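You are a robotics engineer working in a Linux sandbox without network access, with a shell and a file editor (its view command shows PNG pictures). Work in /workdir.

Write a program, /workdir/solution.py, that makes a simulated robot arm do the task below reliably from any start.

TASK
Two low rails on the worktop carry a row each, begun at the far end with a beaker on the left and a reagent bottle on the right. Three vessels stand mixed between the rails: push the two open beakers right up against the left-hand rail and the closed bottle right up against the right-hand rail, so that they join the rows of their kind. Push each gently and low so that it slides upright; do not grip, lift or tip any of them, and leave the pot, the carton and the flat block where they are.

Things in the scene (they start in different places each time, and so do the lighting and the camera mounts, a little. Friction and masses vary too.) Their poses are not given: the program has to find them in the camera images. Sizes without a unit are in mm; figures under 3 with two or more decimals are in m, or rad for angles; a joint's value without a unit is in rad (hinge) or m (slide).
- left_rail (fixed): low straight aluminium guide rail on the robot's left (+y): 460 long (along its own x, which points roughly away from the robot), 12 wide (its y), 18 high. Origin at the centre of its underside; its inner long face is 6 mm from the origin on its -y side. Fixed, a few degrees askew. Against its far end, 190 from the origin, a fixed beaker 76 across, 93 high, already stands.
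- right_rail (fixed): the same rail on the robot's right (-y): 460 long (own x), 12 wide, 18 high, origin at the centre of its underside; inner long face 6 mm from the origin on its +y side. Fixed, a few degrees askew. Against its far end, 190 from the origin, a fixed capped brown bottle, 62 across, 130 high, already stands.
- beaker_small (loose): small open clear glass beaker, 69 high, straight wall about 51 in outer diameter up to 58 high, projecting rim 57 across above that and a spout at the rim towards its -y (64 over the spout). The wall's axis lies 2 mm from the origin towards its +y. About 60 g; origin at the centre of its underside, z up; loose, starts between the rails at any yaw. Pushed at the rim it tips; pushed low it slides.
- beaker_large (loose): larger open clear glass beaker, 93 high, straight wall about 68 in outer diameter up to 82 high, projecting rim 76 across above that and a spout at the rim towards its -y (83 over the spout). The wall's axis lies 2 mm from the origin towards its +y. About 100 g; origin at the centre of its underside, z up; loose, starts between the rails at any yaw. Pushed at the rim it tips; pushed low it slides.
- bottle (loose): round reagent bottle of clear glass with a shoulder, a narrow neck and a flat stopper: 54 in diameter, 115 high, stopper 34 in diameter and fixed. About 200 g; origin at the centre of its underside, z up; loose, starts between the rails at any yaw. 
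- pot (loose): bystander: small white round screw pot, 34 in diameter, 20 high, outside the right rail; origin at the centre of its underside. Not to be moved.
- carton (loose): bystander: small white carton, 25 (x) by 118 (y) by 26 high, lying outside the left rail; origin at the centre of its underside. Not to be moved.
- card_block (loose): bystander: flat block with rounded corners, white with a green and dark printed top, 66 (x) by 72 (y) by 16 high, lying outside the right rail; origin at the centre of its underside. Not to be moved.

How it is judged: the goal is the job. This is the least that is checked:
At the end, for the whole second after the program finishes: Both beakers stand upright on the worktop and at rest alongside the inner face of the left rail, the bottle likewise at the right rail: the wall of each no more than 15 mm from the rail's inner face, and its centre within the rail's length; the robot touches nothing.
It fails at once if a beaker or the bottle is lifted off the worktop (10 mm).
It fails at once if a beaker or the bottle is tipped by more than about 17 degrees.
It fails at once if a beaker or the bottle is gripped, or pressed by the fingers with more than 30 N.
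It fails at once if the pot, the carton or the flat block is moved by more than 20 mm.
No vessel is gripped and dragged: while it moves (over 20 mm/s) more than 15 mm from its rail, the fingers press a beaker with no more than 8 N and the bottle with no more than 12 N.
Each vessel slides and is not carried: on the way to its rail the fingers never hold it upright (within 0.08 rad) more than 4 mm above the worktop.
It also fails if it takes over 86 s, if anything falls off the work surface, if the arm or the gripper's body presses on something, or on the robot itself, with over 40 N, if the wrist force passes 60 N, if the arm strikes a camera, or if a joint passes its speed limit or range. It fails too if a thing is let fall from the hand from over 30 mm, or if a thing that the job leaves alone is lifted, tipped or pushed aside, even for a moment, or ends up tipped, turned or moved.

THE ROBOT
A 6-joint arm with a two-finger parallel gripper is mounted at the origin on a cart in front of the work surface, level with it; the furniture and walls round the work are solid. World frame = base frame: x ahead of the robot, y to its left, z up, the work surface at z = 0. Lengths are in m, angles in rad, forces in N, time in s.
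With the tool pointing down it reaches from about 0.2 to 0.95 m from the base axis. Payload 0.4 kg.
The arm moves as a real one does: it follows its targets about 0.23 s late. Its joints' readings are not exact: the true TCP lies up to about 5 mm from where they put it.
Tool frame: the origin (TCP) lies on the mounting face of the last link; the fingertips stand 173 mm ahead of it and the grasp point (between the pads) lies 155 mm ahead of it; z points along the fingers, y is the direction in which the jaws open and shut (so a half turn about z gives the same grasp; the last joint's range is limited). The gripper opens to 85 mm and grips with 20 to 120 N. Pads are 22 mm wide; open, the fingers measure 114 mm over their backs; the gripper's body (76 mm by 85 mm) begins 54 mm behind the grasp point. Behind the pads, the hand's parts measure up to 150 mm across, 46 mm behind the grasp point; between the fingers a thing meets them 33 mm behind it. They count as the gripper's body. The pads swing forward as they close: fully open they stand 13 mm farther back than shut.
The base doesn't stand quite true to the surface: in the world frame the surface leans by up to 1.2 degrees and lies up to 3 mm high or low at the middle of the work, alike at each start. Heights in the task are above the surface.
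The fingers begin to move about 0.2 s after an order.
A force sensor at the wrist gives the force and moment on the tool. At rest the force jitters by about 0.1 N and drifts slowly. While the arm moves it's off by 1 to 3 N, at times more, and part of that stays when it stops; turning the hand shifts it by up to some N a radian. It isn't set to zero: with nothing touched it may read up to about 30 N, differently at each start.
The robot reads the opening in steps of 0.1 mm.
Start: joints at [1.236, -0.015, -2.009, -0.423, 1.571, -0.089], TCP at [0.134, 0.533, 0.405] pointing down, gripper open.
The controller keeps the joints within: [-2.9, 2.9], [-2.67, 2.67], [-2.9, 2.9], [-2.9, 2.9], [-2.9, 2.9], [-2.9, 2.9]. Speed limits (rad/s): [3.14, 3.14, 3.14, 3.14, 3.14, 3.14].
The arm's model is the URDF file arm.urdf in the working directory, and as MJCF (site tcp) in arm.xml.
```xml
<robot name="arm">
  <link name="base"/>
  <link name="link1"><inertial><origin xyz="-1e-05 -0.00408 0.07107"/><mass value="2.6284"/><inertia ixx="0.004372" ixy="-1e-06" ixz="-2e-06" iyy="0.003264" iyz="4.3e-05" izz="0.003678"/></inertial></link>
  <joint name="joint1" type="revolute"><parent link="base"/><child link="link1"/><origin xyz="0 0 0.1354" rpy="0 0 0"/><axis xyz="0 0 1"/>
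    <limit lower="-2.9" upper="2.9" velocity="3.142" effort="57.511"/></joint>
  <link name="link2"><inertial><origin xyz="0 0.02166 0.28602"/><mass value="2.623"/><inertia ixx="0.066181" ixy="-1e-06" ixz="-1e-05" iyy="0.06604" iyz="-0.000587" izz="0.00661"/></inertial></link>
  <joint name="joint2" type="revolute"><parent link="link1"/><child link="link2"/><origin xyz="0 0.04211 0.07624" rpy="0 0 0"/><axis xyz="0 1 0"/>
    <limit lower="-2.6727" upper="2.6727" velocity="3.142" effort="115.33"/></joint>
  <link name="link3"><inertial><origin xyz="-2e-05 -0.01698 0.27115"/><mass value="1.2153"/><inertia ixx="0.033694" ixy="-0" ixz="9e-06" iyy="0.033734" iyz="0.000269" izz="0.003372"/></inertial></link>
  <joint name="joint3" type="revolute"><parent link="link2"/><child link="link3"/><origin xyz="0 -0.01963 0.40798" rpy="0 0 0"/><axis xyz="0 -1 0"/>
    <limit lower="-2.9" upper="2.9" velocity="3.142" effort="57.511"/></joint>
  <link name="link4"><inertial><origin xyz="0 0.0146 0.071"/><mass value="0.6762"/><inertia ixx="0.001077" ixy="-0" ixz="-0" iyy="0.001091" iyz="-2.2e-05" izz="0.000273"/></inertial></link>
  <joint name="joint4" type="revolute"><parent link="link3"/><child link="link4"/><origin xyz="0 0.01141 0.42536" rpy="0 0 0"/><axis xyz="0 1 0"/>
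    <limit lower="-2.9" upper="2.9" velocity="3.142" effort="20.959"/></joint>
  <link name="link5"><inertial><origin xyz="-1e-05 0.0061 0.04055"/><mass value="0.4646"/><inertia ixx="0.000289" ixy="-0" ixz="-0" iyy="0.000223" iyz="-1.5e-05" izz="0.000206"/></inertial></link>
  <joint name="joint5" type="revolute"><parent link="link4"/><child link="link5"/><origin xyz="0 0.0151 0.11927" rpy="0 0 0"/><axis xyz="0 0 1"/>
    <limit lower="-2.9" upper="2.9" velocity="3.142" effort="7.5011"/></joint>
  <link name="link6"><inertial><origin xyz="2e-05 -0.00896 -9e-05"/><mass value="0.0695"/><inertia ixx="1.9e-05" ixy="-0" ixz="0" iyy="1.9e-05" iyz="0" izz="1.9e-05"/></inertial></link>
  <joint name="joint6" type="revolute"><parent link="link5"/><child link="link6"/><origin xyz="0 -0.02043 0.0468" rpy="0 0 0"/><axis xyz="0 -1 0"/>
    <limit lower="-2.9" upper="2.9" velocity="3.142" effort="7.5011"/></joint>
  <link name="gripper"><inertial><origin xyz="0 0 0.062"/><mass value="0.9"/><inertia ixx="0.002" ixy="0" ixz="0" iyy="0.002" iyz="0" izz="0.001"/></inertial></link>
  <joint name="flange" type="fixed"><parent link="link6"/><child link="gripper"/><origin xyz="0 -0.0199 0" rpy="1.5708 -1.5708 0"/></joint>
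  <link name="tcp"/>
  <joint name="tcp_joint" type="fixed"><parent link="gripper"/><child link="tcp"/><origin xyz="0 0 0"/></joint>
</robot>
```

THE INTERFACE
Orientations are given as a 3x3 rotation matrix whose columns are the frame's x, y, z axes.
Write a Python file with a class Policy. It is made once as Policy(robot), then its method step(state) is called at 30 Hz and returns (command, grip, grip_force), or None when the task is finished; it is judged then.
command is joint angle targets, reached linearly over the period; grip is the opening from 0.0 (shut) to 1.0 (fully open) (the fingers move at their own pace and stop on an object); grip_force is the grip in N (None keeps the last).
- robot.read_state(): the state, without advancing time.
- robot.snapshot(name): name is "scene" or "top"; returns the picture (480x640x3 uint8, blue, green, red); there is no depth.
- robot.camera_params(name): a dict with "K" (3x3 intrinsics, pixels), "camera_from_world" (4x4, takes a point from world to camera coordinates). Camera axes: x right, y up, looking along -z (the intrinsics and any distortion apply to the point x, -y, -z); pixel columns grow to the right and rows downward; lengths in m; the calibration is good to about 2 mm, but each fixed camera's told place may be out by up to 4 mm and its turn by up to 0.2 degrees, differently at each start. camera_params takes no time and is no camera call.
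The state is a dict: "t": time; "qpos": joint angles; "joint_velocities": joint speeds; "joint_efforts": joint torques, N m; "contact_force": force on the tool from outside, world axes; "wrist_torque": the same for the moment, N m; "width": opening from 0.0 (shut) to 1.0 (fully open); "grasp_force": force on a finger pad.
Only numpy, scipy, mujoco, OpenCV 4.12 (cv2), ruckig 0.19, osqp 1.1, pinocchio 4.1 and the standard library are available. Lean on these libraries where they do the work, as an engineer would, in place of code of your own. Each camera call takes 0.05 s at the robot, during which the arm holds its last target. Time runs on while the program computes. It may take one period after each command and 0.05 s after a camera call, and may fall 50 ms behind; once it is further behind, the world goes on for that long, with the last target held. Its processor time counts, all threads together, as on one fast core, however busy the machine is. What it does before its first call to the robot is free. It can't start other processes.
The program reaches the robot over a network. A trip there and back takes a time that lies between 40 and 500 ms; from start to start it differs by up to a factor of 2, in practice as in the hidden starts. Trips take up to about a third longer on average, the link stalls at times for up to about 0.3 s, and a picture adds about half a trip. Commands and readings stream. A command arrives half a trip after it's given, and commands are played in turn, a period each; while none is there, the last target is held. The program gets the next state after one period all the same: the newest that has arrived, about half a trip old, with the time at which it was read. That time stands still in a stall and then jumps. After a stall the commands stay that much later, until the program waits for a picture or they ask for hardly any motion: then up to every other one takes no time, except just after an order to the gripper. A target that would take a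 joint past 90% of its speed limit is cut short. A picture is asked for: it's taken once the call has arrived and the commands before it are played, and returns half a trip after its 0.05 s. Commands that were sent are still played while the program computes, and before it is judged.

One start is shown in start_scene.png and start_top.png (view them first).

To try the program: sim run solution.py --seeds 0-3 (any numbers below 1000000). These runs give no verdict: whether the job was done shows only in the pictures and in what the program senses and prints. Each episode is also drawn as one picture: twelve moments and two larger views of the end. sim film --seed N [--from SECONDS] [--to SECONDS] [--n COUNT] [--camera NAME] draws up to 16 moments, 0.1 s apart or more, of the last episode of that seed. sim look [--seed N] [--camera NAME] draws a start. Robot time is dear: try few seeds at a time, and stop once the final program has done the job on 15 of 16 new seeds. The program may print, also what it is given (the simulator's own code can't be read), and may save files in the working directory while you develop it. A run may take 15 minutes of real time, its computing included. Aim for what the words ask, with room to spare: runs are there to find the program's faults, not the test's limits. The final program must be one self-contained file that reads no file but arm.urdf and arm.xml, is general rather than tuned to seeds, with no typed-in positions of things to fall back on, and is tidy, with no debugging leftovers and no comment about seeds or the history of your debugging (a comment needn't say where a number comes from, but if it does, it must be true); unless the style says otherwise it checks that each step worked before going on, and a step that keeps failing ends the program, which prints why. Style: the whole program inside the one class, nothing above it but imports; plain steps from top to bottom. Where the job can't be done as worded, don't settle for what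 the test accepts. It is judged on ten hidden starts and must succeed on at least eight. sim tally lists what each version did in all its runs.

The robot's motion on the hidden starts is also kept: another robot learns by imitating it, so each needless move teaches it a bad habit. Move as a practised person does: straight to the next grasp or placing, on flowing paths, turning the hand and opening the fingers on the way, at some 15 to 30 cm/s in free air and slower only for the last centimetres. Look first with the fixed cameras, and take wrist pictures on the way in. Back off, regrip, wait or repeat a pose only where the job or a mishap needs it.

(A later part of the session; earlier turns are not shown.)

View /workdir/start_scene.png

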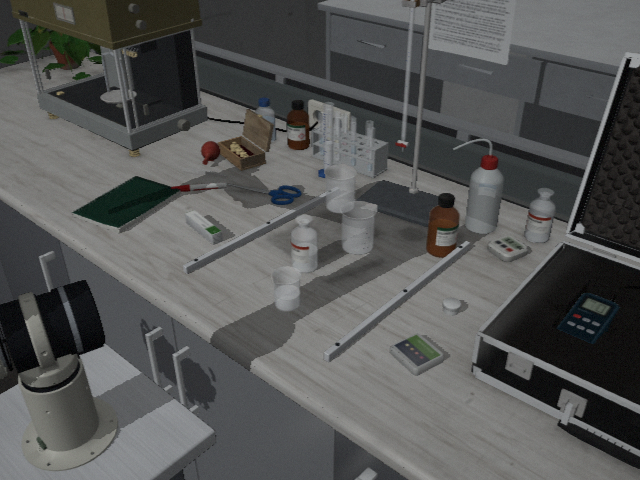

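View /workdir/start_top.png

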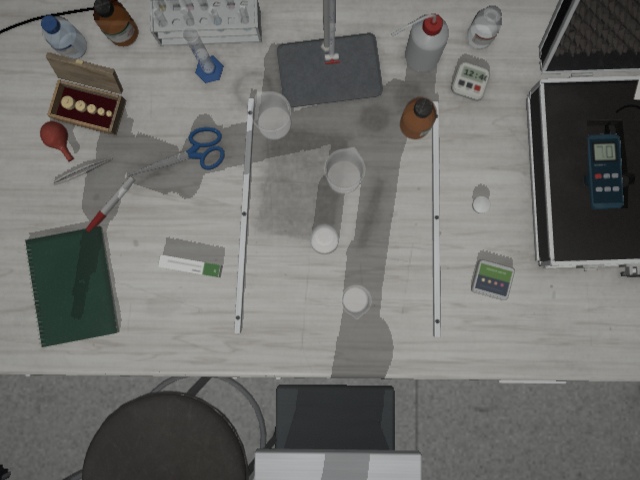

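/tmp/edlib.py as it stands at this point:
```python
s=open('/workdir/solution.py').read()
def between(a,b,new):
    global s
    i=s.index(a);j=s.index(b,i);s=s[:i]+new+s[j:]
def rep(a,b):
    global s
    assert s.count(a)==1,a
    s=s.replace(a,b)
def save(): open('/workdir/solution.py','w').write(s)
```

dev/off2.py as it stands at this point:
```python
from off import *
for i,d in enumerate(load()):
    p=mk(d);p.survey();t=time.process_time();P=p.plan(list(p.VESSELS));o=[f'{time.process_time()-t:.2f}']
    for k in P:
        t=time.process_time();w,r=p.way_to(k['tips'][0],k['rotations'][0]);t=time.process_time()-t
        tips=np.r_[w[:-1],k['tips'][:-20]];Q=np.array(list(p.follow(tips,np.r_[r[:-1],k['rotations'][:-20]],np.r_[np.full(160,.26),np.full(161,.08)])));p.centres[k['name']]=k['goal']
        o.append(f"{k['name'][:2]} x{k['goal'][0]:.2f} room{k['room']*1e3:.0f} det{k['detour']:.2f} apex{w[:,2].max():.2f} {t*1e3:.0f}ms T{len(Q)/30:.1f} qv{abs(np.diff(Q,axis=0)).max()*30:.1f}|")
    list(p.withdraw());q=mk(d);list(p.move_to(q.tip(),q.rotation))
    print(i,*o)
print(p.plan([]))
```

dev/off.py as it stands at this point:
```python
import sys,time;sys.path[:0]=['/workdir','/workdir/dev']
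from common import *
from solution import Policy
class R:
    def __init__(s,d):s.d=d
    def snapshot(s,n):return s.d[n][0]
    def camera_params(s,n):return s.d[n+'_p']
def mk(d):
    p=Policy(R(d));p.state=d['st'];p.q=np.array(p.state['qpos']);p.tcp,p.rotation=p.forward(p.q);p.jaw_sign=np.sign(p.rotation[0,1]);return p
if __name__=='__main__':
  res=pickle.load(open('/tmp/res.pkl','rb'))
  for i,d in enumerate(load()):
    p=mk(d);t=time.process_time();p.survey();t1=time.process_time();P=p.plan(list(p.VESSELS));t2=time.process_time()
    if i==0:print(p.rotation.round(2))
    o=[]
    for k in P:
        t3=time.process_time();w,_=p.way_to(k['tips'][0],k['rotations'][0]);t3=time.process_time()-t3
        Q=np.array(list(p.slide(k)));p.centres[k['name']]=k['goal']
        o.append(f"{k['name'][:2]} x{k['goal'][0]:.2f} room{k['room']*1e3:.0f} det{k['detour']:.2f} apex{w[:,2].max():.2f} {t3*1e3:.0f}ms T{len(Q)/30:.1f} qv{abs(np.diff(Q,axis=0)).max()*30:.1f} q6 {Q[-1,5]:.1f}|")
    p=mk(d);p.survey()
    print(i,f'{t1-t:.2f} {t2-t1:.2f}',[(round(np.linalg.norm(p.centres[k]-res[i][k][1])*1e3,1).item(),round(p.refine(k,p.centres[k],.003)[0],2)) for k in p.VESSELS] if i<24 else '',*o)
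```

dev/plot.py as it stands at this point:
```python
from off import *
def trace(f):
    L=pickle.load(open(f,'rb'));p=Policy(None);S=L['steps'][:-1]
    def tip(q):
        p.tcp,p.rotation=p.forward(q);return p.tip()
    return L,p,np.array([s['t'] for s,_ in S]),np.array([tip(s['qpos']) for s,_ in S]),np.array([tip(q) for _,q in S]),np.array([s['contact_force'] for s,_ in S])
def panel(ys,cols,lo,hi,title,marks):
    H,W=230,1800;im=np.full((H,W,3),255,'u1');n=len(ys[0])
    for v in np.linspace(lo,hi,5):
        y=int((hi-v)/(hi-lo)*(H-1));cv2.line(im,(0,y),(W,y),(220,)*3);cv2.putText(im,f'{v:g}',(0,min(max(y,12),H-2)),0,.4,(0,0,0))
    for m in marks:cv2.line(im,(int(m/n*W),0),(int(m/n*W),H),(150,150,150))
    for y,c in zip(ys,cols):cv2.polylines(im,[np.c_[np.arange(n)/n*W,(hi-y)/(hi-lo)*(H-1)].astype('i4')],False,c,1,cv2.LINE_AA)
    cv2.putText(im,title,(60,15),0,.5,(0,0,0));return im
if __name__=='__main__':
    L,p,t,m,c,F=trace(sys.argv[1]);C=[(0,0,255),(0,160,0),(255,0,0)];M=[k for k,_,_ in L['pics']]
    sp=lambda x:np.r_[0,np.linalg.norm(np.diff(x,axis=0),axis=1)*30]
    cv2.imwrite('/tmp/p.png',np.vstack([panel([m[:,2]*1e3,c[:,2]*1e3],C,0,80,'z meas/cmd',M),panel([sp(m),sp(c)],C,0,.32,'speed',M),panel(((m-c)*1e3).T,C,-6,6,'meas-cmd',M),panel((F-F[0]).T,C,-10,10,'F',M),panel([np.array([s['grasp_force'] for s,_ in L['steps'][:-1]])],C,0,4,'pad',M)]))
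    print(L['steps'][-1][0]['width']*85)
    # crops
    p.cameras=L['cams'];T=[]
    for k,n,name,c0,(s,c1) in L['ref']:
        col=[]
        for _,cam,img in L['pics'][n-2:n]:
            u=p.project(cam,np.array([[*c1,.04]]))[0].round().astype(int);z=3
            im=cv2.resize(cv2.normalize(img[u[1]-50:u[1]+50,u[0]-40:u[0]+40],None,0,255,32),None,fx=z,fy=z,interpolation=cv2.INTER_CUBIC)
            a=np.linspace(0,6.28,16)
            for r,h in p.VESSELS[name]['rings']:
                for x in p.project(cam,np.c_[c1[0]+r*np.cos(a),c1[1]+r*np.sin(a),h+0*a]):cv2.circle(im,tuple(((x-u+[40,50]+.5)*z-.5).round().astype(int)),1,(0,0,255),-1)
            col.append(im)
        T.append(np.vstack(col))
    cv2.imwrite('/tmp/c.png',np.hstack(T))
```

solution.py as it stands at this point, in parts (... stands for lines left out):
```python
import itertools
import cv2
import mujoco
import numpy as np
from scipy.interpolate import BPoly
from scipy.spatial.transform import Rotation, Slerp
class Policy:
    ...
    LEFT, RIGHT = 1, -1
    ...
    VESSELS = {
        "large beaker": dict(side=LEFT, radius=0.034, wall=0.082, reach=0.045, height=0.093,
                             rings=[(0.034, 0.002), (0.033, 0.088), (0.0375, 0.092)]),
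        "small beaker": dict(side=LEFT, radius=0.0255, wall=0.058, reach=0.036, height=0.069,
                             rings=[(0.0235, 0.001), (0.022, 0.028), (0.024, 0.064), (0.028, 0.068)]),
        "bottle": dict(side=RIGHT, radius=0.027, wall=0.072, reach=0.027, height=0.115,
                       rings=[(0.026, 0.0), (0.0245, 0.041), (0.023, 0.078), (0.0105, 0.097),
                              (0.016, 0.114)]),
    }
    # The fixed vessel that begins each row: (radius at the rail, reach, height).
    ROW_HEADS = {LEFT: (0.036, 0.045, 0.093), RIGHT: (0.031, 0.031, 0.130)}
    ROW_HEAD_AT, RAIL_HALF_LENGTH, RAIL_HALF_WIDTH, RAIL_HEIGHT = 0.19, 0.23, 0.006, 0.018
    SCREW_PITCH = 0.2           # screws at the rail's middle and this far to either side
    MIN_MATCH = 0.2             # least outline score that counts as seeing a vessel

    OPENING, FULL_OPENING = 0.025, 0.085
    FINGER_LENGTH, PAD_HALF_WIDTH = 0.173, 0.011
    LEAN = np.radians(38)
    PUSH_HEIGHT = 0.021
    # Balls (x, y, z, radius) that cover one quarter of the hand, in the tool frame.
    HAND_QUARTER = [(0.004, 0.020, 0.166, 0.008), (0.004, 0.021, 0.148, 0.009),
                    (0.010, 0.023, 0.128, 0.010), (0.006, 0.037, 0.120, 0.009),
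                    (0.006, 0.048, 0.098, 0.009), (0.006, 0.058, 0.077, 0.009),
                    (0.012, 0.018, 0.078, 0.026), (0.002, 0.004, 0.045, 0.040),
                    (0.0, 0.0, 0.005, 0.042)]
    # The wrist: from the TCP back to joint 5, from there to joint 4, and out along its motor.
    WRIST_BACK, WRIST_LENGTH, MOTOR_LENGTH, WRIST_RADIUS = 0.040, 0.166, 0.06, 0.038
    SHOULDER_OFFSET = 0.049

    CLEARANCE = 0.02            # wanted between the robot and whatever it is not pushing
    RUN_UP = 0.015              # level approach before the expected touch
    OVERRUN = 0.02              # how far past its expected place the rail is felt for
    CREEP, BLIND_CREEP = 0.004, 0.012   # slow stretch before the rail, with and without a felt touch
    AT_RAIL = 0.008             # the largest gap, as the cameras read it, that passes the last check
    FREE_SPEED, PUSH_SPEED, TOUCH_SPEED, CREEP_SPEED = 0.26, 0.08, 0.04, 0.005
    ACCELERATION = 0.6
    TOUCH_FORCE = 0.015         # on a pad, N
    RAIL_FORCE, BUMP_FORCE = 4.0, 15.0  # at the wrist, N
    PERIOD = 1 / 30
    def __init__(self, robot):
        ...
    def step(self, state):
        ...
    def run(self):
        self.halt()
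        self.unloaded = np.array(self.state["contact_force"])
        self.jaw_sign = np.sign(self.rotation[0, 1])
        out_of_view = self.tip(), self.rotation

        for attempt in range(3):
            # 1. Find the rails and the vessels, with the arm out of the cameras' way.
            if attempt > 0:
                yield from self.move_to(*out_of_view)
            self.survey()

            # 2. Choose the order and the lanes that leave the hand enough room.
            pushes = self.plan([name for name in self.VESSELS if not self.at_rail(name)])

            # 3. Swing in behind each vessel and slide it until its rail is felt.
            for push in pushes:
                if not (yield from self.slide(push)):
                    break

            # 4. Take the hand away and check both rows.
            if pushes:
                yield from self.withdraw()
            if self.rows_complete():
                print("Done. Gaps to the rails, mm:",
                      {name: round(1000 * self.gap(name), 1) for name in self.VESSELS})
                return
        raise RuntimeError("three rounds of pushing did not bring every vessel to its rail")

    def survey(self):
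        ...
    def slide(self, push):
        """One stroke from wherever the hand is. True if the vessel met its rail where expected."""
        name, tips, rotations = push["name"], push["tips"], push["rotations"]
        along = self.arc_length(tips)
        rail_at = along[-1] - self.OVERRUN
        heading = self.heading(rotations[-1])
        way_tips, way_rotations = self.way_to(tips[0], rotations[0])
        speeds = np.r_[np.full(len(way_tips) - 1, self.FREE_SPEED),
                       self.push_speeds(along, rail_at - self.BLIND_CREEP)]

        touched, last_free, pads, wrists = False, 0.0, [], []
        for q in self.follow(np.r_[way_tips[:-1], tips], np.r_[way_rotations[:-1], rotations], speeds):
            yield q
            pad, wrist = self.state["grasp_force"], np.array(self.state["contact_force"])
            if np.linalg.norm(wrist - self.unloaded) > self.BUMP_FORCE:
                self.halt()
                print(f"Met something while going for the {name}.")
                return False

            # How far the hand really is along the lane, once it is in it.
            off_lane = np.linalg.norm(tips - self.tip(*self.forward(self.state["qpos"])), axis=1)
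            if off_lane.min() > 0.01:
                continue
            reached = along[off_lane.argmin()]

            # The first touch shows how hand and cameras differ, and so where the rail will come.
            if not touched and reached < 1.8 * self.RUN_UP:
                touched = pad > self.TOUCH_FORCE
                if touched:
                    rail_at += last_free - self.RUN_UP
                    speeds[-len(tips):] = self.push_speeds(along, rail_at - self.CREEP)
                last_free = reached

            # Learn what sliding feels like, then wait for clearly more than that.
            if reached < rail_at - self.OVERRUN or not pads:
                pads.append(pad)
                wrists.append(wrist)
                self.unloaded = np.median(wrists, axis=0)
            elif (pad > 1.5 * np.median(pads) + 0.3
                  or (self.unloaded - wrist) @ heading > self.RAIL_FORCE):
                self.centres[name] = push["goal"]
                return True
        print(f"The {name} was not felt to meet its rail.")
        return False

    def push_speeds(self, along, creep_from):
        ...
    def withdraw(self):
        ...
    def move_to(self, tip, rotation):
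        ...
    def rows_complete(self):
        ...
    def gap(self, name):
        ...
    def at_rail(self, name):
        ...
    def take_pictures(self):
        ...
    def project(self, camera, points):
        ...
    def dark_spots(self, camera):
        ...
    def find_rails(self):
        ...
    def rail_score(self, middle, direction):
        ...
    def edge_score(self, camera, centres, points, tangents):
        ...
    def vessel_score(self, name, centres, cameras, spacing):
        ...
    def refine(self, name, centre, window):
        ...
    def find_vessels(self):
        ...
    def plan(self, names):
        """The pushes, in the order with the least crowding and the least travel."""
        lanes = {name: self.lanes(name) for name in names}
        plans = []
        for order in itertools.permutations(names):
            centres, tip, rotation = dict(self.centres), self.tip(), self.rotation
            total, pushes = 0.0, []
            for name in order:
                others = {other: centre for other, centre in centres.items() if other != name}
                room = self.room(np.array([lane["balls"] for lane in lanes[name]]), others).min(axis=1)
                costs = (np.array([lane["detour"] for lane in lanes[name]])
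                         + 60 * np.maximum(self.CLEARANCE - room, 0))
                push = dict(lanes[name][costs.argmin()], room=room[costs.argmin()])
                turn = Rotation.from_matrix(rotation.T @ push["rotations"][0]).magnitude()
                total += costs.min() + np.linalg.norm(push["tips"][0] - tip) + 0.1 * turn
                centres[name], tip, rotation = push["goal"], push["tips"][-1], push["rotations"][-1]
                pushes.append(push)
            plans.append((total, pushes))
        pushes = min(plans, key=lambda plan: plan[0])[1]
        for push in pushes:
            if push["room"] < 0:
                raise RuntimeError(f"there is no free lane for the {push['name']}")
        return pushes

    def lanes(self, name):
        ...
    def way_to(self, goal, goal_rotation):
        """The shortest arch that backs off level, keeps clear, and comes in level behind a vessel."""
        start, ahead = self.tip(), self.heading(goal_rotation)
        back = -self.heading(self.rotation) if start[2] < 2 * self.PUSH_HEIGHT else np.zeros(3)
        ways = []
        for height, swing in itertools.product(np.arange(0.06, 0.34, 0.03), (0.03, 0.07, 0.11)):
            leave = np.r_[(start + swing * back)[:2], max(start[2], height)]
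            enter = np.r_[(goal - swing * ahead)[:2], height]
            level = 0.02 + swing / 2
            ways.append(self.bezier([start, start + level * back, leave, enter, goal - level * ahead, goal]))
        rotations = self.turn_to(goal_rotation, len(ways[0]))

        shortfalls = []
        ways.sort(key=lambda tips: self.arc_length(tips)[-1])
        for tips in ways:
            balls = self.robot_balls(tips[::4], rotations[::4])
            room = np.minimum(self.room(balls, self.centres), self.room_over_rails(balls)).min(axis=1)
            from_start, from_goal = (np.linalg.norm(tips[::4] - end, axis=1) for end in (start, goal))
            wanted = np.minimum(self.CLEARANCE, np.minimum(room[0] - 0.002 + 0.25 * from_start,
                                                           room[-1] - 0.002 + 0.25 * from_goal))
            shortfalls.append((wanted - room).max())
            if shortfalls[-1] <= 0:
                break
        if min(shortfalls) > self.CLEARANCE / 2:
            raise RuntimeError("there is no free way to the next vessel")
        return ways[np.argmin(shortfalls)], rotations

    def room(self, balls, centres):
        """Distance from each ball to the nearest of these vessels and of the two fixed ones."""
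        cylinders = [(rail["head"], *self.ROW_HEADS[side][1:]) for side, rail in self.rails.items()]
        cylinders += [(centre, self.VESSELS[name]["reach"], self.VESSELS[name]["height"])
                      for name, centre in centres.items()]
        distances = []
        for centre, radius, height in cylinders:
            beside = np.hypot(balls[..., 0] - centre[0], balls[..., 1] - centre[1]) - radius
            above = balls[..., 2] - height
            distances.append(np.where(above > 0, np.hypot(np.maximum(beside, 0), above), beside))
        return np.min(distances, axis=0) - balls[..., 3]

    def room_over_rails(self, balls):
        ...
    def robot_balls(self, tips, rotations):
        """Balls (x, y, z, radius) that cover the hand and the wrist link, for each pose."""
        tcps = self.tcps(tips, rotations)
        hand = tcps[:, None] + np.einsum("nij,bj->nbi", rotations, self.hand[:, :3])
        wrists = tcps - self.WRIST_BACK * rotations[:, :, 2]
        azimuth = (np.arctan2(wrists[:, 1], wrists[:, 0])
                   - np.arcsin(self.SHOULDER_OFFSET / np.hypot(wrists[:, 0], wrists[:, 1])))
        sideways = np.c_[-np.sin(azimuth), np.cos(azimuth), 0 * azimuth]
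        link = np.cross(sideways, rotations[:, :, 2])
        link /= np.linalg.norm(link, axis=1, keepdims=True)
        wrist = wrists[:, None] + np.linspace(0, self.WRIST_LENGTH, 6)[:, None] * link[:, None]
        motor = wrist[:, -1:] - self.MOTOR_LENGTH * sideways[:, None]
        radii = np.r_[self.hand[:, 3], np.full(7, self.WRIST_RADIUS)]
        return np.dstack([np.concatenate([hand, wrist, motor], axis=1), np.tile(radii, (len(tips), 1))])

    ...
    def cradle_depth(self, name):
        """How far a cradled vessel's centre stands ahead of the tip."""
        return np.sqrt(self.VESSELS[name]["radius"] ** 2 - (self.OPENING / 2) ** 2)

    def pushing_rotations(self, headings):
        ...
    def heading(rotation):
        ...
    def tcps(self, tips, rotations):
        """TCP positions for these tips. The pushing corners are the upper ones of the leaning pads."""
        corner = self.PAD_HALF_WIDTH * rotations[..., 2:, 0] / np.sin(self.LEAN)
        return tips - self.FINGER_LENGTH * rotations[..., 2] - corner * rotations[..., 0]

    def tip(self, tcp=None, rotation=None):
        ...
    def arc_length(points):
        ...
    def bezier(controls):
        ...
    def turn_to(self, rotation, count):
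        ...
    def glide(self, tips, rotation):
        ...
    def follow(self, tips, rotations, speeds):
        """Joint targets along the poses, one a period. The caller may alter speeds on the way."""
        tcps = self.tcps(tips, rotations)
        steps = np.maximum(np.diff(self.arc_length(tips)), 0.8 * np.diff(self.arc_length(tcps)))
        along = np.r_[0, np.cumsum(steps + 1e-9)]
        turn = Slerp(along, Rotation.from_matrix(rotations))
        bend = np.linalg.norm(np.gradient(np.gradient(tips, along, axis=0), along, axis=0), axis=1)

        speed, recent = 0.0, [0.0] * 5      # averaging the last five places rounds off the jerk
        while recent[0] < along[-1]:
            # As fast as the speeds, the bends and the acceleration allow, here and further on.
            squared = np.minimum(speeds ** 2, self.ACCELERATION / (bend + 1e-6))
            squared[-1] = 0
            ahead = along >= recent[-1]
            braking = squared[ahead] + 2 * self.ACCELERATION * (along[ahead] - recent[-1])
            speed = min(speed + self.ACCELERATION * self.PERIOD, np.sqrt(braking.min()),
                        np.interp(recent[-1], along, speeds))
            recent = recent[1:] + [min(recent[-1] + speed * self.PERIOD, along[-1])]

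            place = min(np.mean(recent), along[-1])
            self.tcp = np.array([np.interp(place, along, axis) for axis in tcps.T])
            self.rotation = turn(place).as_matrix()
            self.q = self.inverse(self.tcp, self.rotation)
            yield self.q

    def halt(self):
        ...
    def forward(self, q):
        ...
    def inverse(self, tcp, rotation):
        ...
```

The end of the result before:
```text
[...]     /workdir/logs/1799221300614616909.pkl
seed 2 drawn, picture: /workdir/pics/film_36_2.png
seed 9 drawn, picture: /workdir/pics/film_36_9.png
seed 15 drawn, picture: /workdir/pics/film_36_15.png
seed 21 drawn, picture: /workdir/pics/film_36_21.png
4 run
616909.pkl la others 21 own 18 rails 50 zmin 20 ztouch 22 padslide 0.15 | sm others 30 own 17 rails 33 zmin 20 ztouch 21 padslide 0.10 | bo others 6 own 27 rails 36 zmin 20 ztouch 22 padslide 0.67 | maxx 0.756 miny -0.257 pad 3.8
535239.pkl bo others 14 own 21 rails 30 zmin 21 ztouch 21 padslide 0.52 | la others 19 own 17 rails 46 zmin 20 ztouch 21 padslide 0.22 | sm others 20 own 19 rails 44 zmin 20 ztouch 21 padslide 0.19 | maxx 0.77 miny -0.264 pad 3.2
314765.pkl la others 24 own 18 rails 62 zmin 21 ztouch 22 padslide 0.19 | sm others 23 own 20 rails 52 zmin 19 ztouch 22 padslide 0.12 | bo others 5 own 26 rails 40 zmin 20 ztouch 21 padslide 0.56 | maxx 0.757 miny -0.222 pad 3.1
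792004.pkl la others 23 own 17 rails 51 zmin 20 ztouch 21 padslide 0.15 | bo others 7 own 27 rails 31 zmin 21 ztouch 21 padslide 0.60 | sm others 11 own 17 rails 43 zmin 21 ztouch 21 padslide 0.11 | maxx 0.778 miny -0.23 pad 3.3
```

```bash
cd /workdir; cat > /tmp/ed.py <<'E'
from edlib import *
between("            room = np.minimum(self.room(balls, self.centres)","            shortfalls.append",'''            room = np.minimum(self.room(balls, self.centres), self.room_over_rails(balls))
            # Parts that begin or end close to a vessel need only gain room as the tip moves off.
            wanted = np.minimum(*(room[end] - 0.001 + 0.2 * np.linalg.norm(tips[::4] - tips[end], axis=1)[:, None]
                                  for end in (0, -1))).clip(max=self.SWING_CLEARANCE)
''')
rep("        if min(shortfalls) > self.CLEARANCE / 2:","        if min(shortfalls) > self.SWING_CLEARANCE / 2:")
rep('''    CLEARANCE = 0.02            # wanted between the robot and whatever it is not pushing
''','''    LANE_CLEARANCE = 0.02       # wanted between the robot and whatever it is not pushing
    SWING_CLEARANCE = 0.03      # the same between pushes, where the trailing arm cuts corners
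''')
rep("np.maximum(self.CLEARANCE - room","np.maximum(self.LANE_CLEARANCE - room")
rep("reached < 1.8 * self.RUN_UP","reached < 2 * self.RUN_UP")
rep('''                self.centres[name] = push["goal"]
''','''                self.centres[name] = push["goal"]
                self.hand_offset += (reached - along[-1] + self.OVERRUN) * heading
''')
rep('''        self.jaw_sign =''','''        self.hand_offset = np.zeros(3)      # from the cameras' frame to the arm's, learnt by touch
        self.jaw_sign =''')
rep("        return tips - self.FINGER_LENGTH * rotations[..., 2] - corner * rotations[..., 0]","        return tips + self.hand_offset - self.FINGER_LENGTH * rotations[..., 2] - corner * rotations[..., 0]")
rep("        tcps = self.tcps(tips, rotations)\n        hand =","        tcps = self.tcps(tips, rotations) - self.hand_offset\n        hand =")
rep("(self.OPENING / 2) ** 2)","(self.OPENING / 2) ** 2) - self.CORNER_ROUNDING")
rep("    FINGER_LENGTH, PAD_HALF_WIDTH = 0.173, 0.011\n","    FINGER_LENGTH, PAD_HALF_WIDTH = 0.173, 0.011\n    CORNER_ROUNDING = 0.002     # a vessel sits this much deeper than sharp pad corners would allow\n")
save()
E
python /tmp/ed.py; sed -i 's/p.jaw_sign=/p.hand_offset=np.zeros(3);p.unloaded=p.state["contact_force"];p.jaw_sign=/' dev/off.py; sed -i 's/p=Policy(None);/p=Policy(None);p.hand_offset=np.zeros(3);/' dev/plot.py
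sed -i 's/^        if min(shortfalls) > /        self.sf=min(shortfalls)\n&/' solution.py; sed -i 's/apex{w/sf{p.sf*1e3:.0f} apex{w/' dev/off2.py; OMP_NUM_THREADS=1 python dev/off2.py; sed -i '/self.sf=/d' solution.py
```

```text
0 0.06 bo x0.68 room21 det0.17 sf2 apex0.27 36ms T6.1 qv0.6| la x0.56 room24 det0.00 sf15 apex0.21 40ms T4.8 qv1.2| sm x0.42 room51 det0.00 sf-1 apex0.06 10ms T4.2 qv0.6|
1 0.07 sm x0.68 room16 det0.00 sf9 apex0.24 39ms T6.0 qv0.8| la x0.54 room21 det0.08 sf-0 apex0.08 12ms T3.5 qv0.5| bo x0.46 room26 det0.18 sf0 apex0.21 21ms T4.9 qv1.2|
2 0.10 la x0.45 room22 det0.08 sf4 apex0.27 38ms T5.5 qv1.1| bo x0.70 room18 det0.27 sf-1 apex0.08 8ms T4.6 qv1.3| sm x0.57 room32 det0.00 sf-1 apex0.08 8ms T4.0 qv1.4|
3 0.07 bo x0.70 room26 det0.13 sf0 apex0.27 37ms T5.6 qv0.7| la x0.56 room24 det0.17 sf0 apex0.21 41ms T5.1 qv1.1| sm x0.46 room21 det0.00 sf-1 apex0.05 9ms T4.0 qv0.5|
4 0.07 bo x0.44 room20 det0.08 sf-1 apex0.23 10ms T5.3 qv0.5| la x0.68 room19 det0.00 sf-1 apex0.05 5ms T3.8 qv1.3| sm x0.57 room35 det0.00 sf3 apex0.21 32ms T4.1 qv0.7|
5 0.07 bo x0.43 room22 det0.17 sf-1 apex0.23 10ms T4.9 qv0.6| la x0.56 room25 det0.00 sf4 apex0.21 27ms T5.0 qv1.6| sm x0.68 room27 det0.00 sf0 apex0.21 27ms T4.3 qv0.8|
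6 0.07 la x0.48 room20 det0.18 sf-0 apex0.27 23ms T5.6 qv1.1| bo x0.67 room20 det0.00 sf5 apex0.21 23ms T4.5 qv1.4| sm x0.60 room22 det0.10 sf1 apex0.18 23ms T5.0 qv1.3|
7 0.06 bo x0.68 room20 det0.17 sf1 apex0.27 21ms T5.9 qv0.6| la x0.56 room27 det0.00 sf0 apex0.18 30ms T4.9 qv1.1| sm x0.44 room45 det0.00 sf-1 apex0.12 28ms T4.4 qv0.8|
8 0.06 la x0.55 room24 det0.00 sf2 apex0.27 21ms T5.4 qv0.9| sm x0.68 room33 det0.00 sf5 apex0.12 20ms T3.5 qv0.8| bo x0.45 room21 det0.08 sf1 apex0.21 25ms T5.0 qv1.1|
9 0.10 la x0.43 room35 det0.00 sf4 apex0.27 39ms T5.6 qv1.1| sm x0.62 room14 det0.27 sf-1 apex0.18 35ms T5.1 qv1.1| bo x0.57 room26 det0.00 sf6 apex0.21 39ms T4.3 qv1.2|
10 0.06 la x0.44 room30 det0.00 sf1 apex0.27 22ms T5.4 qv1.1| sm x0.69 room23 det0.00 sf6 apex0.18 36ms T4.6 qv1.1| bo x0.53 room21 det0.10 sf2 apex0.21 38ms T5.1 qv1.2|
11 0.09 bo x0.43 room26 det0.00 sf-1 apex0.23 9ms T4.8 qv0.7| la x0.65 room19 det0.18 sf7 apex0.10 35ms T3.8 qv1.3| sm x0.54 room19 det0.10 sf-1 apex0.12 21ms T4.4 qv0.5|
12 0.10 sm x0.45 room26 det0.00 sf-1 apex0.23 29ms T5.4 qv1.1| la x0.67 room20 det0.17 sf2 apex0.21 35ms T4.3 qv1.0| bo x0.55 room17 det0.17 sf7 apex0.21 36ms T5.2 qv1.2|
13 0.09 la x0.54 room22 det0.05 sf5 apex0.27 35ms T5.7 qv0.9| sm x0.69 room27 det0.00 sf-0 apex0.06 12ms T3.4 qv0.6| bo x0.43 room29 det0.00 sf3 apex0.21 34ms T4.1 qv1.2|
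14 0.11 la x0.55 room20 det0.00 sf2 apex0.27 38ms T5.4 qv0.9| sm x0.43 room37 det0.00 sf-0 apex0.21 34ms T4.3 qv0.8| bo x0.69 room45 det0.00 sf-1 apex0.10 19ms T3.5 qv1.3|
15 0.10 bo x0.68 room15 det0.17 sf1 apex0.23 37ms T5.9 qv0.6| la x0.55 room21 det0.05 sf-1 apex0.06 10ms T3.3 qv1.8| sm x0.45 room19 det0.00 sf-1 apex0.12 22ms T4.7 qv0.8|
16 0.06 sm x0.45 room21 det0.17 sf-0 apex0.24 18ms T6.2 qv1.1| la x0.57 room21 det0.17 sf-0 apex0.16 15ms T4.5 qv1.6| bo x0.65 room13 det0.10 sf11 apex0.21 28ms T4.6 qv1.2|
17 0.06 bo x0.44 room24 det0.08 sf-0 apex0.23 5ms T5.1 qv0.6| sm x0.56 room22 det0.00 sf6 apex0.21 21ms T4.6 qv1.4| la x0.68 room21 det0.13 sf8 apex0.18 21ms T3.8 qv0.8|
18 0.07 la x0.45 room21 det0.08 sf4 apex0.27 37ms T5.7 qv1.1| bo x0.55 room21 det0.17 sf4 apex0.21 33ms T4.7 qv1.2| sm x0.68 room15 det0.13 sf5 apex0.21 35ms T5.0 qv1.2|
19 0.10 bo x0.68 room20 det0.17 sf1 apex0.27 36ms T5.8 qv0.6| la x0.56 room23 det0.08 sf1 apex0.21 22ms T5.2 qv1.1| sm x0.44 room32 det0.00 sf-1 apex0.12 12ms T4.5 qv0.7|
20 0.06 la x0.55 room21 det0.05 sf3 apex0.27 22ms T5.8 qv0.9| sm x0.45 room20 det0.00 sf-1 apex0.12 11ms T4.6 qv0.7| bo x0.70 room24 det0.10 sf11 apex0.21 21ms T4.6 qv1.2|
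21 0.06 la x0.56 room22 det0.00 sf8 apex0.27 21ms T5.8 qv0.9| sm x0.69 room20 det0.00 sf13 apex0.12 21ms T3.9 qv0.8| bo x0.46 room43 det0.00 sf-0 apex0.12 12ms T3.9 qv1.3|
22 0.11 sm x0.43 room26 det0.00 sf-1 apex0.24 36ms T6.1 qv1.1| la x0.67 room20 det0.08 sf3 apex0.18 39ms T4.5 qv1.1| bo x0.56 room35 det0.00 sf1 apex0.21 34ms T4.2 qv1.2|
23 0.10 bo x0.68 room25 det0.00 sf11 apex0.27 50ms T5.4 qv0.5| la x0.56 room20 det0.00 sf-1 apex0.08 14ms T3.6 qv1.7| sm x0.45 room36 det0.00 sf-1 apex0.18 31ms T4.3 qv0.9|
[]
```

```bash
cd /workdir; cat > /tmp/ed.py <<'E'
from edlib import *
between("        shortfalls = []","    def room(self",'''        best_cost, best = np.inf, None
        for tips in sorted(ways, key=lambda tips: self.arc_length(tips)[-1]):
            length = self.arc_length(tips)[-1]
            if length > best_cost:
                break
            balls = self.robot_balls(tips[::4], rotations[::4])
            room = np.minimum(self.room(balls, self.centres), self.room_over_rails(balls))
            # Parts that begin or end close to a vessel need only gain room as the tip moves off.
            ramps = [room[end] + 0.15 * np.linalg.norm(tips[::4] - tips[end], axis=1)[:, None]
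                     for end in (0, -1)]
            wanted = np.minimum(*ramps).clip(max=self.SWING_CLEARANCE)
            cost = length + 15 * (wanted - room).max()
            if cost < best_cost and np.all(room > np.minimum(wanted - 0.01, 0.005)):
                best_cost, best = cost, tips
        if best is None:
            raise RuntimeError("there is no free way to the next vessel")
        return best, rotations

''')
rep("SWING_CLEARANCE = 0.03 ","SWING_CLEARANCE = 0.028")
save()
E
python /tmp/ed.py; cat > dev/off2.py <<'E'
from off import *
from scipy.signal import lfilter
for i,d in enumerate(load()):
    p=mk(d);p.survey();P=p.plan(list(p.VESSELS));o=[]
    for k in P:
        t=time.process_time();w,r=p.way_to(k['tips'][0],k['rotations'][0]);t=time.process_time()-t
        tips=np.r_[w[:-1],k['tips'][:-20]];c0=dict(p.centres);s0=p.tip()
        Q=np.array(list(p.follow(tips,np.r_[r[:-1],k['rotations'][:-20]],np.r_[np.full(160,.26),np.full(30,.04),np.full(131,.08)])));p.centres[k['name']]=k['goal']
        Qf=Q[0]+lfilter([.22],[1,-.78],Q-Q[0],axis=0);Fk=[p.forward(q) for q in Qf];m=np.array([p.tip(*f) for f in Fk]);B=p.robot_balls(m,np.array([f[1] for f in Fk]))
        far=np.linalg.norm(m-s0,axis=1)>.035;j=(np.linalg.norm(m[:,None]-k['tips'],axis=2).min(1)<.012).argmax()
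        oth=p.room(B[far],{a:b for a,b in c0.items() if a!=k['name']}).min();own=p.room(B[:j],{k['name']:c0[k['name']]}).min()
        o.append(f"{k['name'][:2]} x{k['goal'][0]:.2f} room{k['room']*1e3:.0f} oth{oth*1e3:.0f} own{own*1e3:.0f} apex{w[:,2].max():.2f} {t*1e3:.0f}ms T{len(Q)/30:.1f}|")
    print(i,*o)
E
OMP_NUM_THREADS=1 python dev/off2.py
```

```text
0 bo x0.68 room21 oth21 own28 apex0.23 32ms T6.2| la x0.56 room24 oth7 own12 apex0.10 44ms T4.4| sm x0.42 room51 oth27 own18 apex0.05 19ms T4.5|
1 sm x0.68 room16 oth25 own10 apex0.24 46ms T6.3| la x0.54 room21 oth21 own17 apex0.05 16ms T3.8| bo x0.46 room26 oth13 own25 apex0.10 18ms T4.7|
2 la x0.45 room22 oth22 own16 apex0.27 21ms T5.9| bo x0.70 room18 oth4 own24 apex0.08 7ms T4.8| sm x0.57 room32 oth19 own15 apex0.06 6ms T4.2|
3 bo x0.70 room26 oth27 own28 apex0.23 22ms T5.7| la x0.56 room24 oth24 own15 apex0.10 16ms T5.0| sm x0.46 room21 oth26 own18 apex0.05 17ms T4.4|
4 bo x0.44 room20 oth19 own28 apex0.23 5ms T5.7| la x0.68 room19 oth18 own14 apex0.05 5ms T4.2| sm x0.57 room35 oth24 own15 apex0.06 12ms T3.7|
5 bo x0.43 room22 oth21 own25 apex0.23 5ms T5.3| la x0.56 room25 oth19 own16 apex0.12 16ms T5.0| sm x0.68 room27 oth23 own12 apex0.06 9ms T3.9|
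6 la x0.48 room20 oth19 own15 apex0.25 22ms T5.9| bo x0.67 room20 oth4 own23 apex0.08 13ms T4.2| sm x0.60 room22 oth17 own13 apex0.10 10ms T4.9|
7 bo x0.68 room20 oth21 own23 apex0.23 32ms T6.0| la x0.56 room27 oth15 own15 apex0.12 24ms T4.9| sm x0.44 room45 oth26 own16 apex0.06 22ms T4.7|
8 la x0.55 room24 oth24 own15 apex0.27 42ms T5.8| sm x0.68 room33 oth11 own11 apex0.12 31ms T3.8| bo x0.45 room21 oth5 own21 apex0.14 28ms T4.9|
9 la x0.43 room35 oth35 own14 apex0.27 37ms T6.0| sm x0.62 room14 oth14 own14 apex0.18 31ms T5.5| bo x0.57 room26 oth10 own26 apex0.10 29ms T3.8|
10 la x0.44 room30 oth29 own14 apex0.27 22ms T5.7| sm x0.69 room23 oth22 own19 apex0.05 18ms T4.8| bo x0.53 room21 oth7 own25 apex0.08 21ms T4.7|
11 bo x0.43 room26 oth26 own26 apex0.23 11ms T5.1| la x0.65 room19 oth17 own12 apex0.10 21ms T4.1| sm x0.54 room19 oth21 own16 apex0.10 11ms T4.7|
12 sm x0.45 room26 oth26 own16 apex0.23 17ms T5.8| la x0.67 room20 oth16 own18 apex0.05 19ms T4.1| bo x0.55 room17 oth-1 own23 apex0.08 15ms T4.8|
13 la x0.54 room22 oth22 own14 apex0.27 20ms T6.0| sm x0.69 room27 oth25 own17 apex0.05 6ms T3.7| bo x0.43 room29 oth7 own22 apex0.14 18ms T3.9|
14 la x0.55 room20 oth20 own14 apex0.27 20ms T5.7| sm x0.43 room37 oth24 own12 apex0.06 12ms T3.9| bo x0.69 room45 oth8 own24 apex0.10 9ms T3.8|
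15 bo x0.68 room15 oth15 own23 apex0.23 14ms T6.3| la x0.55 room21 oth21 own16 apex0.05 6ms T3.6| sm x0.45 room19 oth20 own15 apex0.12 12ms T5.1|
16 sm x0.45 room21 oth21 own15 apex0.24 19ms T6.6| la x0.57 room21 oth16 own15 apex0.16 15ms T4.8| bo x0.65 room13 oth4 own8 apex0.18 23ms T4.7|
17 bo x0.44 room24 oth23 own27 apex0.23 9ms T5.5| sm x0.56 room22 oth18 own14 apex0.10 39ms T4.2| la x0.68 room21 oth20 own9 apex0.05 34ms T3.6|
18 la x0.45 room21 oth21 own14 apex0.27 39ms T6.0| bo x0.55 room21 oth7 own23 apex0.08 23ms T4.3| sm x0.68 room15 oth14 own13 apex0.12 28ms T4.8|
19 bo x0.68 room20 oth21 own24 apex0.23 28ms T5.9| la x0.56 room23 oth17 own16 apex0.12 18ms T5.2| sm x0.44 room32 oth25 own19 apex0.08 20ms T4.9|
20 la x0.55 room21 oth21 own15 apex0.27 36ms T6.1| sm x0.45 room20 oth20 own16 apex0.12 22ms T5.0| bo x0.70 room24 oth2 own24 apex0.10 34ms T4.2|
21 la x0.56 room22 oth22 own15 apex0.27 21ms T6.1| sm x0.69 room20 oth13 own3 apex0.10 19ms T4.1| bo x0.46 room43 oth8 own24 apex0.10 11ms T4.1|
22 sm x0.43 room26 oth26 own15 apex0.23 19ms T6.5| la x0.67 room20 oth16 own15 apex0.16 20ms T4.7| bo x0.56 room35 oth8 own23 apex0.10 13ms T3.8|
23 bo x0.68 room25 oth19 own19 apex0.24 43ms T5.6| la x0.56 room20 oth20 own15 apex0.06 12ms T3.9| sm x0.45 room36 oth21 own16 apex0.10 19ms T4.3|
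```

```bash
cd /workdir; cat > /tmp/c.py <<'E'
import sys;sys.path.insert(0,'/workdir/dev')
from off import *
np.set_printoptions(linewidth=200,suppress=True,precision=3)
for i in (12,2,21):
    p=mk(load()[i]);p.survey();P=p.plan(list(p.VESSELS))
    for k in P:
        w,r=p.way_to(k['tips'][0],k['rotations'][0]);c0=dict(p.centres)
        if k is not P[0]:
          B=p.robot_balls(w[::10],r[::10]);R=p.room(B,c0);print(i,k['name'],c0)
          for a,b,c in zip(w[::10],R,r[::10]):print('  ',a,round(c[1,2],2),round(b.min()*1e3),p.hand[b.argmin()] if b.argmin()<len(p.hand) else b.argmin())
        list(p.follow(np.r_[w[:-1],k['tips'][:-20]],np.r_[r[:-1],k['rotations'][:-20]],np.full(321,.26)));p.centres[k['name']]=k['goal']
E
python /tmp/c.py
```

```text
12 large beaker {'large beaker': array([0.665, 0.032]), 'small beaker': array([0.447, 0.174]), 'bottle': array([0.561, 0.035])}
   [0.446 0.153 0.021] 0.61 -8 [0.004 0.02  0.166 0.008]
   [0.446 0.131 0.022] 0.61 12 [ 0.004 -0.02   0.166  0.008]
   [0.447 0.11  0.026] 0.61 24 [-0.006  0.058  0.077  0.009]
   [0.453 0.089 0.03 ] 0.61 20 [0.006 0.058 0.077 0.009]
   [0.462 0.067 0.035] 0.61 22 [0.006 0.058 0.077 0.009]
   [0.476 0.045 0.039] 0.61 24 [0.006 0.037 0.12  0.009]
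   [0.493 0.023 0.042] 0.61 21 [0.004 0.02  0.166 0.008]
   [0.513 0.001 0.045] 0.61 21 [0.004 0.02  0.166 0.008]
   [ 0.535 -0.019  0.045] 0.61 33 [0.004 0.02  0.166 0.008]
   [ 0.557 -0.036  0.045] 0.6 47 [ 0.004 -0.02   0.166  0.008]
   [ 0.578 -0.05   0.042] 0.6 55 [ 0.004 -0.02   0.166  0.008]
   [ 0.598 -0.058  0.039] 0.6 63 [0.004 0.02  0.166 0.008]
   [ 0.615 -0.061  0.035] 0.59 60 [0.004 0.02  0.166 0.008]
   [ 0.628 -0.057  0.03 ] 0.59 53 [0.004 0.02  0.166 0.008]
   [ 0.639 -0.047  0.026] 0.59 42 [0.004 0.02  0.166 0.008]
   [ 0.646 -0.032  0.022] 0.59 26 [0.004 0.02  0.166 0.008]
   [ 0.653 -0.011  0.021] 0.59 5 [0.004 0.02  0.166 0.008]
12 bottle {'large beaker': array([0.671, 0.155]), 'small beaker': array([0.447, 0.174]), 'bottle': array([0.561, 0.035])}
   [0.676 0.126 0.021] 0.6 -9 [0.004 0.02  0.166 0.008]
   [0.678 0.116 0.024] 0.6 0 [0.004 0.02  0.166 0.008]
   [0.677 0.109 0.033] 0.6 5 [0.004 0.02  0.166 0.008]
   [0.674 0.105 0.044] 0.55 7 [0.004 0.02  0.166 0.008]
   [0.667 0.102 0.056] 0.48 6 [0.004 0.02  0.166 0.008]
   [0.658 0.1   0.067] 0.38 4 [0.004 0.02  0.166 0.008]
   [0.645 0.099 0.075] 0.25 1 [0.004 0.02  0.166 0.008]
   [0.631 0.099 0.081] 0.1 2 [0.004 0.02  0.166 0.008]
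   [0.616 0.099 0.083] -0.05 7 [0.004 0.02  0.166 0.008]
   [0.601 0.099 0.081] -0.2 14 [0.004 0.021 0.148 0.009]
   [0.586 0.098 0.075] -0.33 22 [0.006 0.037 0.12  0.009]
   [0.574 0.097 0.067] -0.45 19 [0.006 0.037 0.12  0.009]
   [0.564 0.096 0.056] -0.53 21 [0.006 0.048 0.098 0.009]
   [0.558 0.092 0.044] -0.58 22 [-0.006  0.048  0.098  0.009]
   [0.554 0.088 0.033] -0.61 19 [ 0.006 -0.048  0.098  0.009]
   [0.553 0.081 0.024] -0.61 15 [ 0.006 -0.058  0.077  0.009]
   [0.555 0.072 0.021] -0.61 16 [-0.004  0.02   0.166  0.008]
2 bottle {'large beaker': array([0.454, 0.155]), 'small beaker': array([0.558, 0.001]), 'bottle': array([0.676, 0.036])}
   [0.449 0.126 0.021] 0.61 -9 [0.004 0.02  0.166 0.008]
   [0.447 0.117 0.024] 0.61 0 [ 0.004 -0.02   0.166  0.008]
   [0.449 0.11  0.033] 0.6 5 [ 0.004 -0.02   0.166  0.008]
   [0.455 0.105 0.044] 0.56 6 [ 0.004 -0.02   0.166  0.008]
   [0.466 0.102 0.056] 0.48 6 [ 0.004 -0.02   0.166  0.008]
   [0.481 0.1   0.067] 0.38 7 [ 0.004 -0.02   0.166  0.008]
   [0.501 0.099 0.075] 0.25 11 [ 0.004 -0.02   0.166  0.008]
   [0.524 0.098 0.081] 0.11 22 [ 0.004 -0.02   0.166  0.008]
   [0.548 0.098 0.083] -0.04 36 [ 0.004 -0.021  0.148  0.009]
   [0.572 0.098 0.081] -0.19 46 [ 0.006 -0.037  0.12   0.009]
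   [0.595 0.097 0.075] -0.32 54 [-0.004 -0.02   0.166  0.008]
   [0.616 0.096 0.067] -0.43 48 [-0.004  0.02   0.166  0.008]
   [0.633 0.094 0.056] -0.51 42 [-0.004  0.02   0.166  0.008]
   [0.645 0.091 0.044] -0.56 37 [-0.004  0.02   0.166  0.008]
   [0.654 0.086 0.033] -0.58 31 [-0.004  0.02   0.166  0.008]
   [0.659 0.08  0.024] -0.58 25 [-0.004  0.02   0.166  0.008]
   [0.663 0.071 0.021] -0.58 16 [-0.004  0.02   0.166  0.008]
2 small beaker {'large beaker': array([0.454, 0.155]), 'small beaker': array([0.558, 0.001]), 'bottle': array([ 0.702, -0.155])}
   [ 0.704 -0.133  0.021] -0.61 3 [-0.004 -0.02   0.166  0.008]
   [ 0.704 -0.124  0.023] -0.61 11 [-0.004  0.02   0.166  0.008]
   [ 0.703 -0.116  0.029] -0.6 16 [-0.004  0.02   0.166  0.008]
   [ 0.699 -0.11   0.037] -0.56 20 [-0.004  0.02   0.166  0.008]
   [ 0.691 -0.104  0.045] -0.48 22 [-0.004  0.02   0.166  0.008]
   [ 0.679 -0.099  0.053] -0.38 24 [-0.004  0.02   0.166  0.008]
   [ 0.665 -0.094  0.059] -0.25 29 [-0.004  0.02   0.166  0.008]
   [ 0.648 -0.089  0.063] -0.1 30 [-0.006  0.037  0.12   0.009]
   [ 0.631 -0.084  0.064] 0.05 32 [-0.006  0.037  0.12   0.009]
   [ 0.613 -0.079  0.063] 0.2 33 [-0.006  0.048  0.098  0.009]
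   [ 0.597 -0.073  0.059] 0.34 35 [ 0.004 -0.02   0.166  0.008]
   [ 0.582 -0.068  0.053] 0.45 31 [ 0.004 -0.02   0.166  0.008]
   [ 0.571 -0.063  0.045] 0.54 28 [ 0.004 -0.02   0.166  0.008]
   [ 0.563 -0.058  0.037] 0.59 25 [ 0.004 -0.02   0.166  0.008]
   [ 0.558 -0.051  0.029] 0.61 20 [ 0.004 -0.02   0.166  0.008]
   [ 0.556 -0.044  0.023] 0.61 14 [ 0.004 -0.02   0.166  0.008]
   [ 0.556 -0.034  0.021] 0.61 5 [0.004 0.02  0.166 0.008]
21 small beaker {'large beaker': array([0.561, 0.145]), 'small beaker': array([0.686, 0.005]), 'bottle': array([ 0.446, -0.041])}
   [0.561 0.115 0.021] 0.62 -9 [ 0.004 -0.02   0.166  0.008]
   [0.561 0.106 0.025] 0.62 0 [ 0.004 -0.02   0.166  0.008]
   [0.563 0.097 0.036] 0.62 8 [ 0.004 -0.02   0.166  0.008]
   [0.567 0.087 0.051] 0.62 16 [ 0.004 -0.02   0.166  0.008]
   [0.574 0.075 0.066] 0.62 27 [ 0.004 -0.02   0.166  0.008]
   [0.583 0.062 0.081] 0.62 40 [ 0.004 -0.02   0.166  0.008]
   [0.595 0.047 0.092] 0.62 36 [-0.004  0.02   0.166  0.008]
   [0.609 0.03  0.099] 0.62 26 [-0.004  0.02   0.166  0.008]
   [0.624 0.013 0.102] 0.62 22 [-0.004  0.02   0.166  0.008]
   [ 0.638 -0.004  0.099] 0.62 18 [-0.004  0.02   0.166  0.008]
   [ 0.652 -0.019  0.092] 0.62 12 [-0.004  0.02   0.166  0.008]
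   [ 0.664 -0.031  0.081] 0.62 8 [0.004 0.02  0.166 0.008]
   [ 0.673 -0.04   0.066] 0.62 11 [0.004 0.02  0.166 0.008]
   [ 0.68  -0.044  0.051] 0.62 17 [0.004 0.02  0.166 0.008]
   [ 0.684 -0.044  0.036] 0.62 16 [-0.006  0.058  0.077  0.009]
   [ 0.686 -0.039  0.025] 0.62 14 [0.004 0.02  0.166 0.008]
   [ 0.686 -0.03   0.021] 0.62 5 [ 0.004 -0.02   0.166  0.008]
21 bottle {'large beaker': array([0.561, 0.145]), 'small beaker': array([0.685, 0.154]), 'bottle': array([ 0.446, -0.041])}
   [0.685 0.134 0.021] 0.62 -8 [ 0.004 -0.02   0.166  0.008]
   [0.685 0.124 0.025] 0.62 0 [0.004 0.02  0.166 0.008]
   [0.682 0.116 0.036] 0.61 6 [0.004 0.02  0.166 0.008]
   [0.674 0.109 0.051] 0.56 11 [0.004 0.02  0.166 0.008]
   [0.66  0.101 0.066] 0.49 17 [0.004 0.02  0.166 0.008]
   [0.642 0.093 0.081] 0.38 30 [0.004 0.02  0.166 0.008]
   [0.618 0.084 0.092] 0.25 22 [ 0.004 -0.02   0.166  0.008]
   [0.592 0.074 0.099] 0.11 21 [ 0.004 -0.02   0.166  0.008]
   [0.563 0.065 0.102] -0.05 28 [ 0.004 -0.02   0.166  0.008]
   [0.535 0.055 0.099] -0.2 29 [0.004 0.02  0.166 0.008]
   [0.509 0.046 0.092] -0.34 37 [0.01  0.023 0.128 0.01 ]
   [0.486 0.037 0.081] -0.45 37 [0.006 0.037 0.12  0.009]
   [0.467 0.028 0.066] -0.54 34 [0.006 0.048 0.098 0.009]
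   [0.454 0.021 0.051] -0.59 29 [0.006 0.058 0.077 0.009]
   [0.446 0.013 0.036] -0.61 30 [0.006 0.058 0.077 0.009]
   [0.443 0.005 0.025] -0.61 25 [-0.004 -0.02   0.166  0.008]
   [ 0.444 -0.005  0.021] -0.61 16 [-0.004  0.02   0.166  0.008]
```

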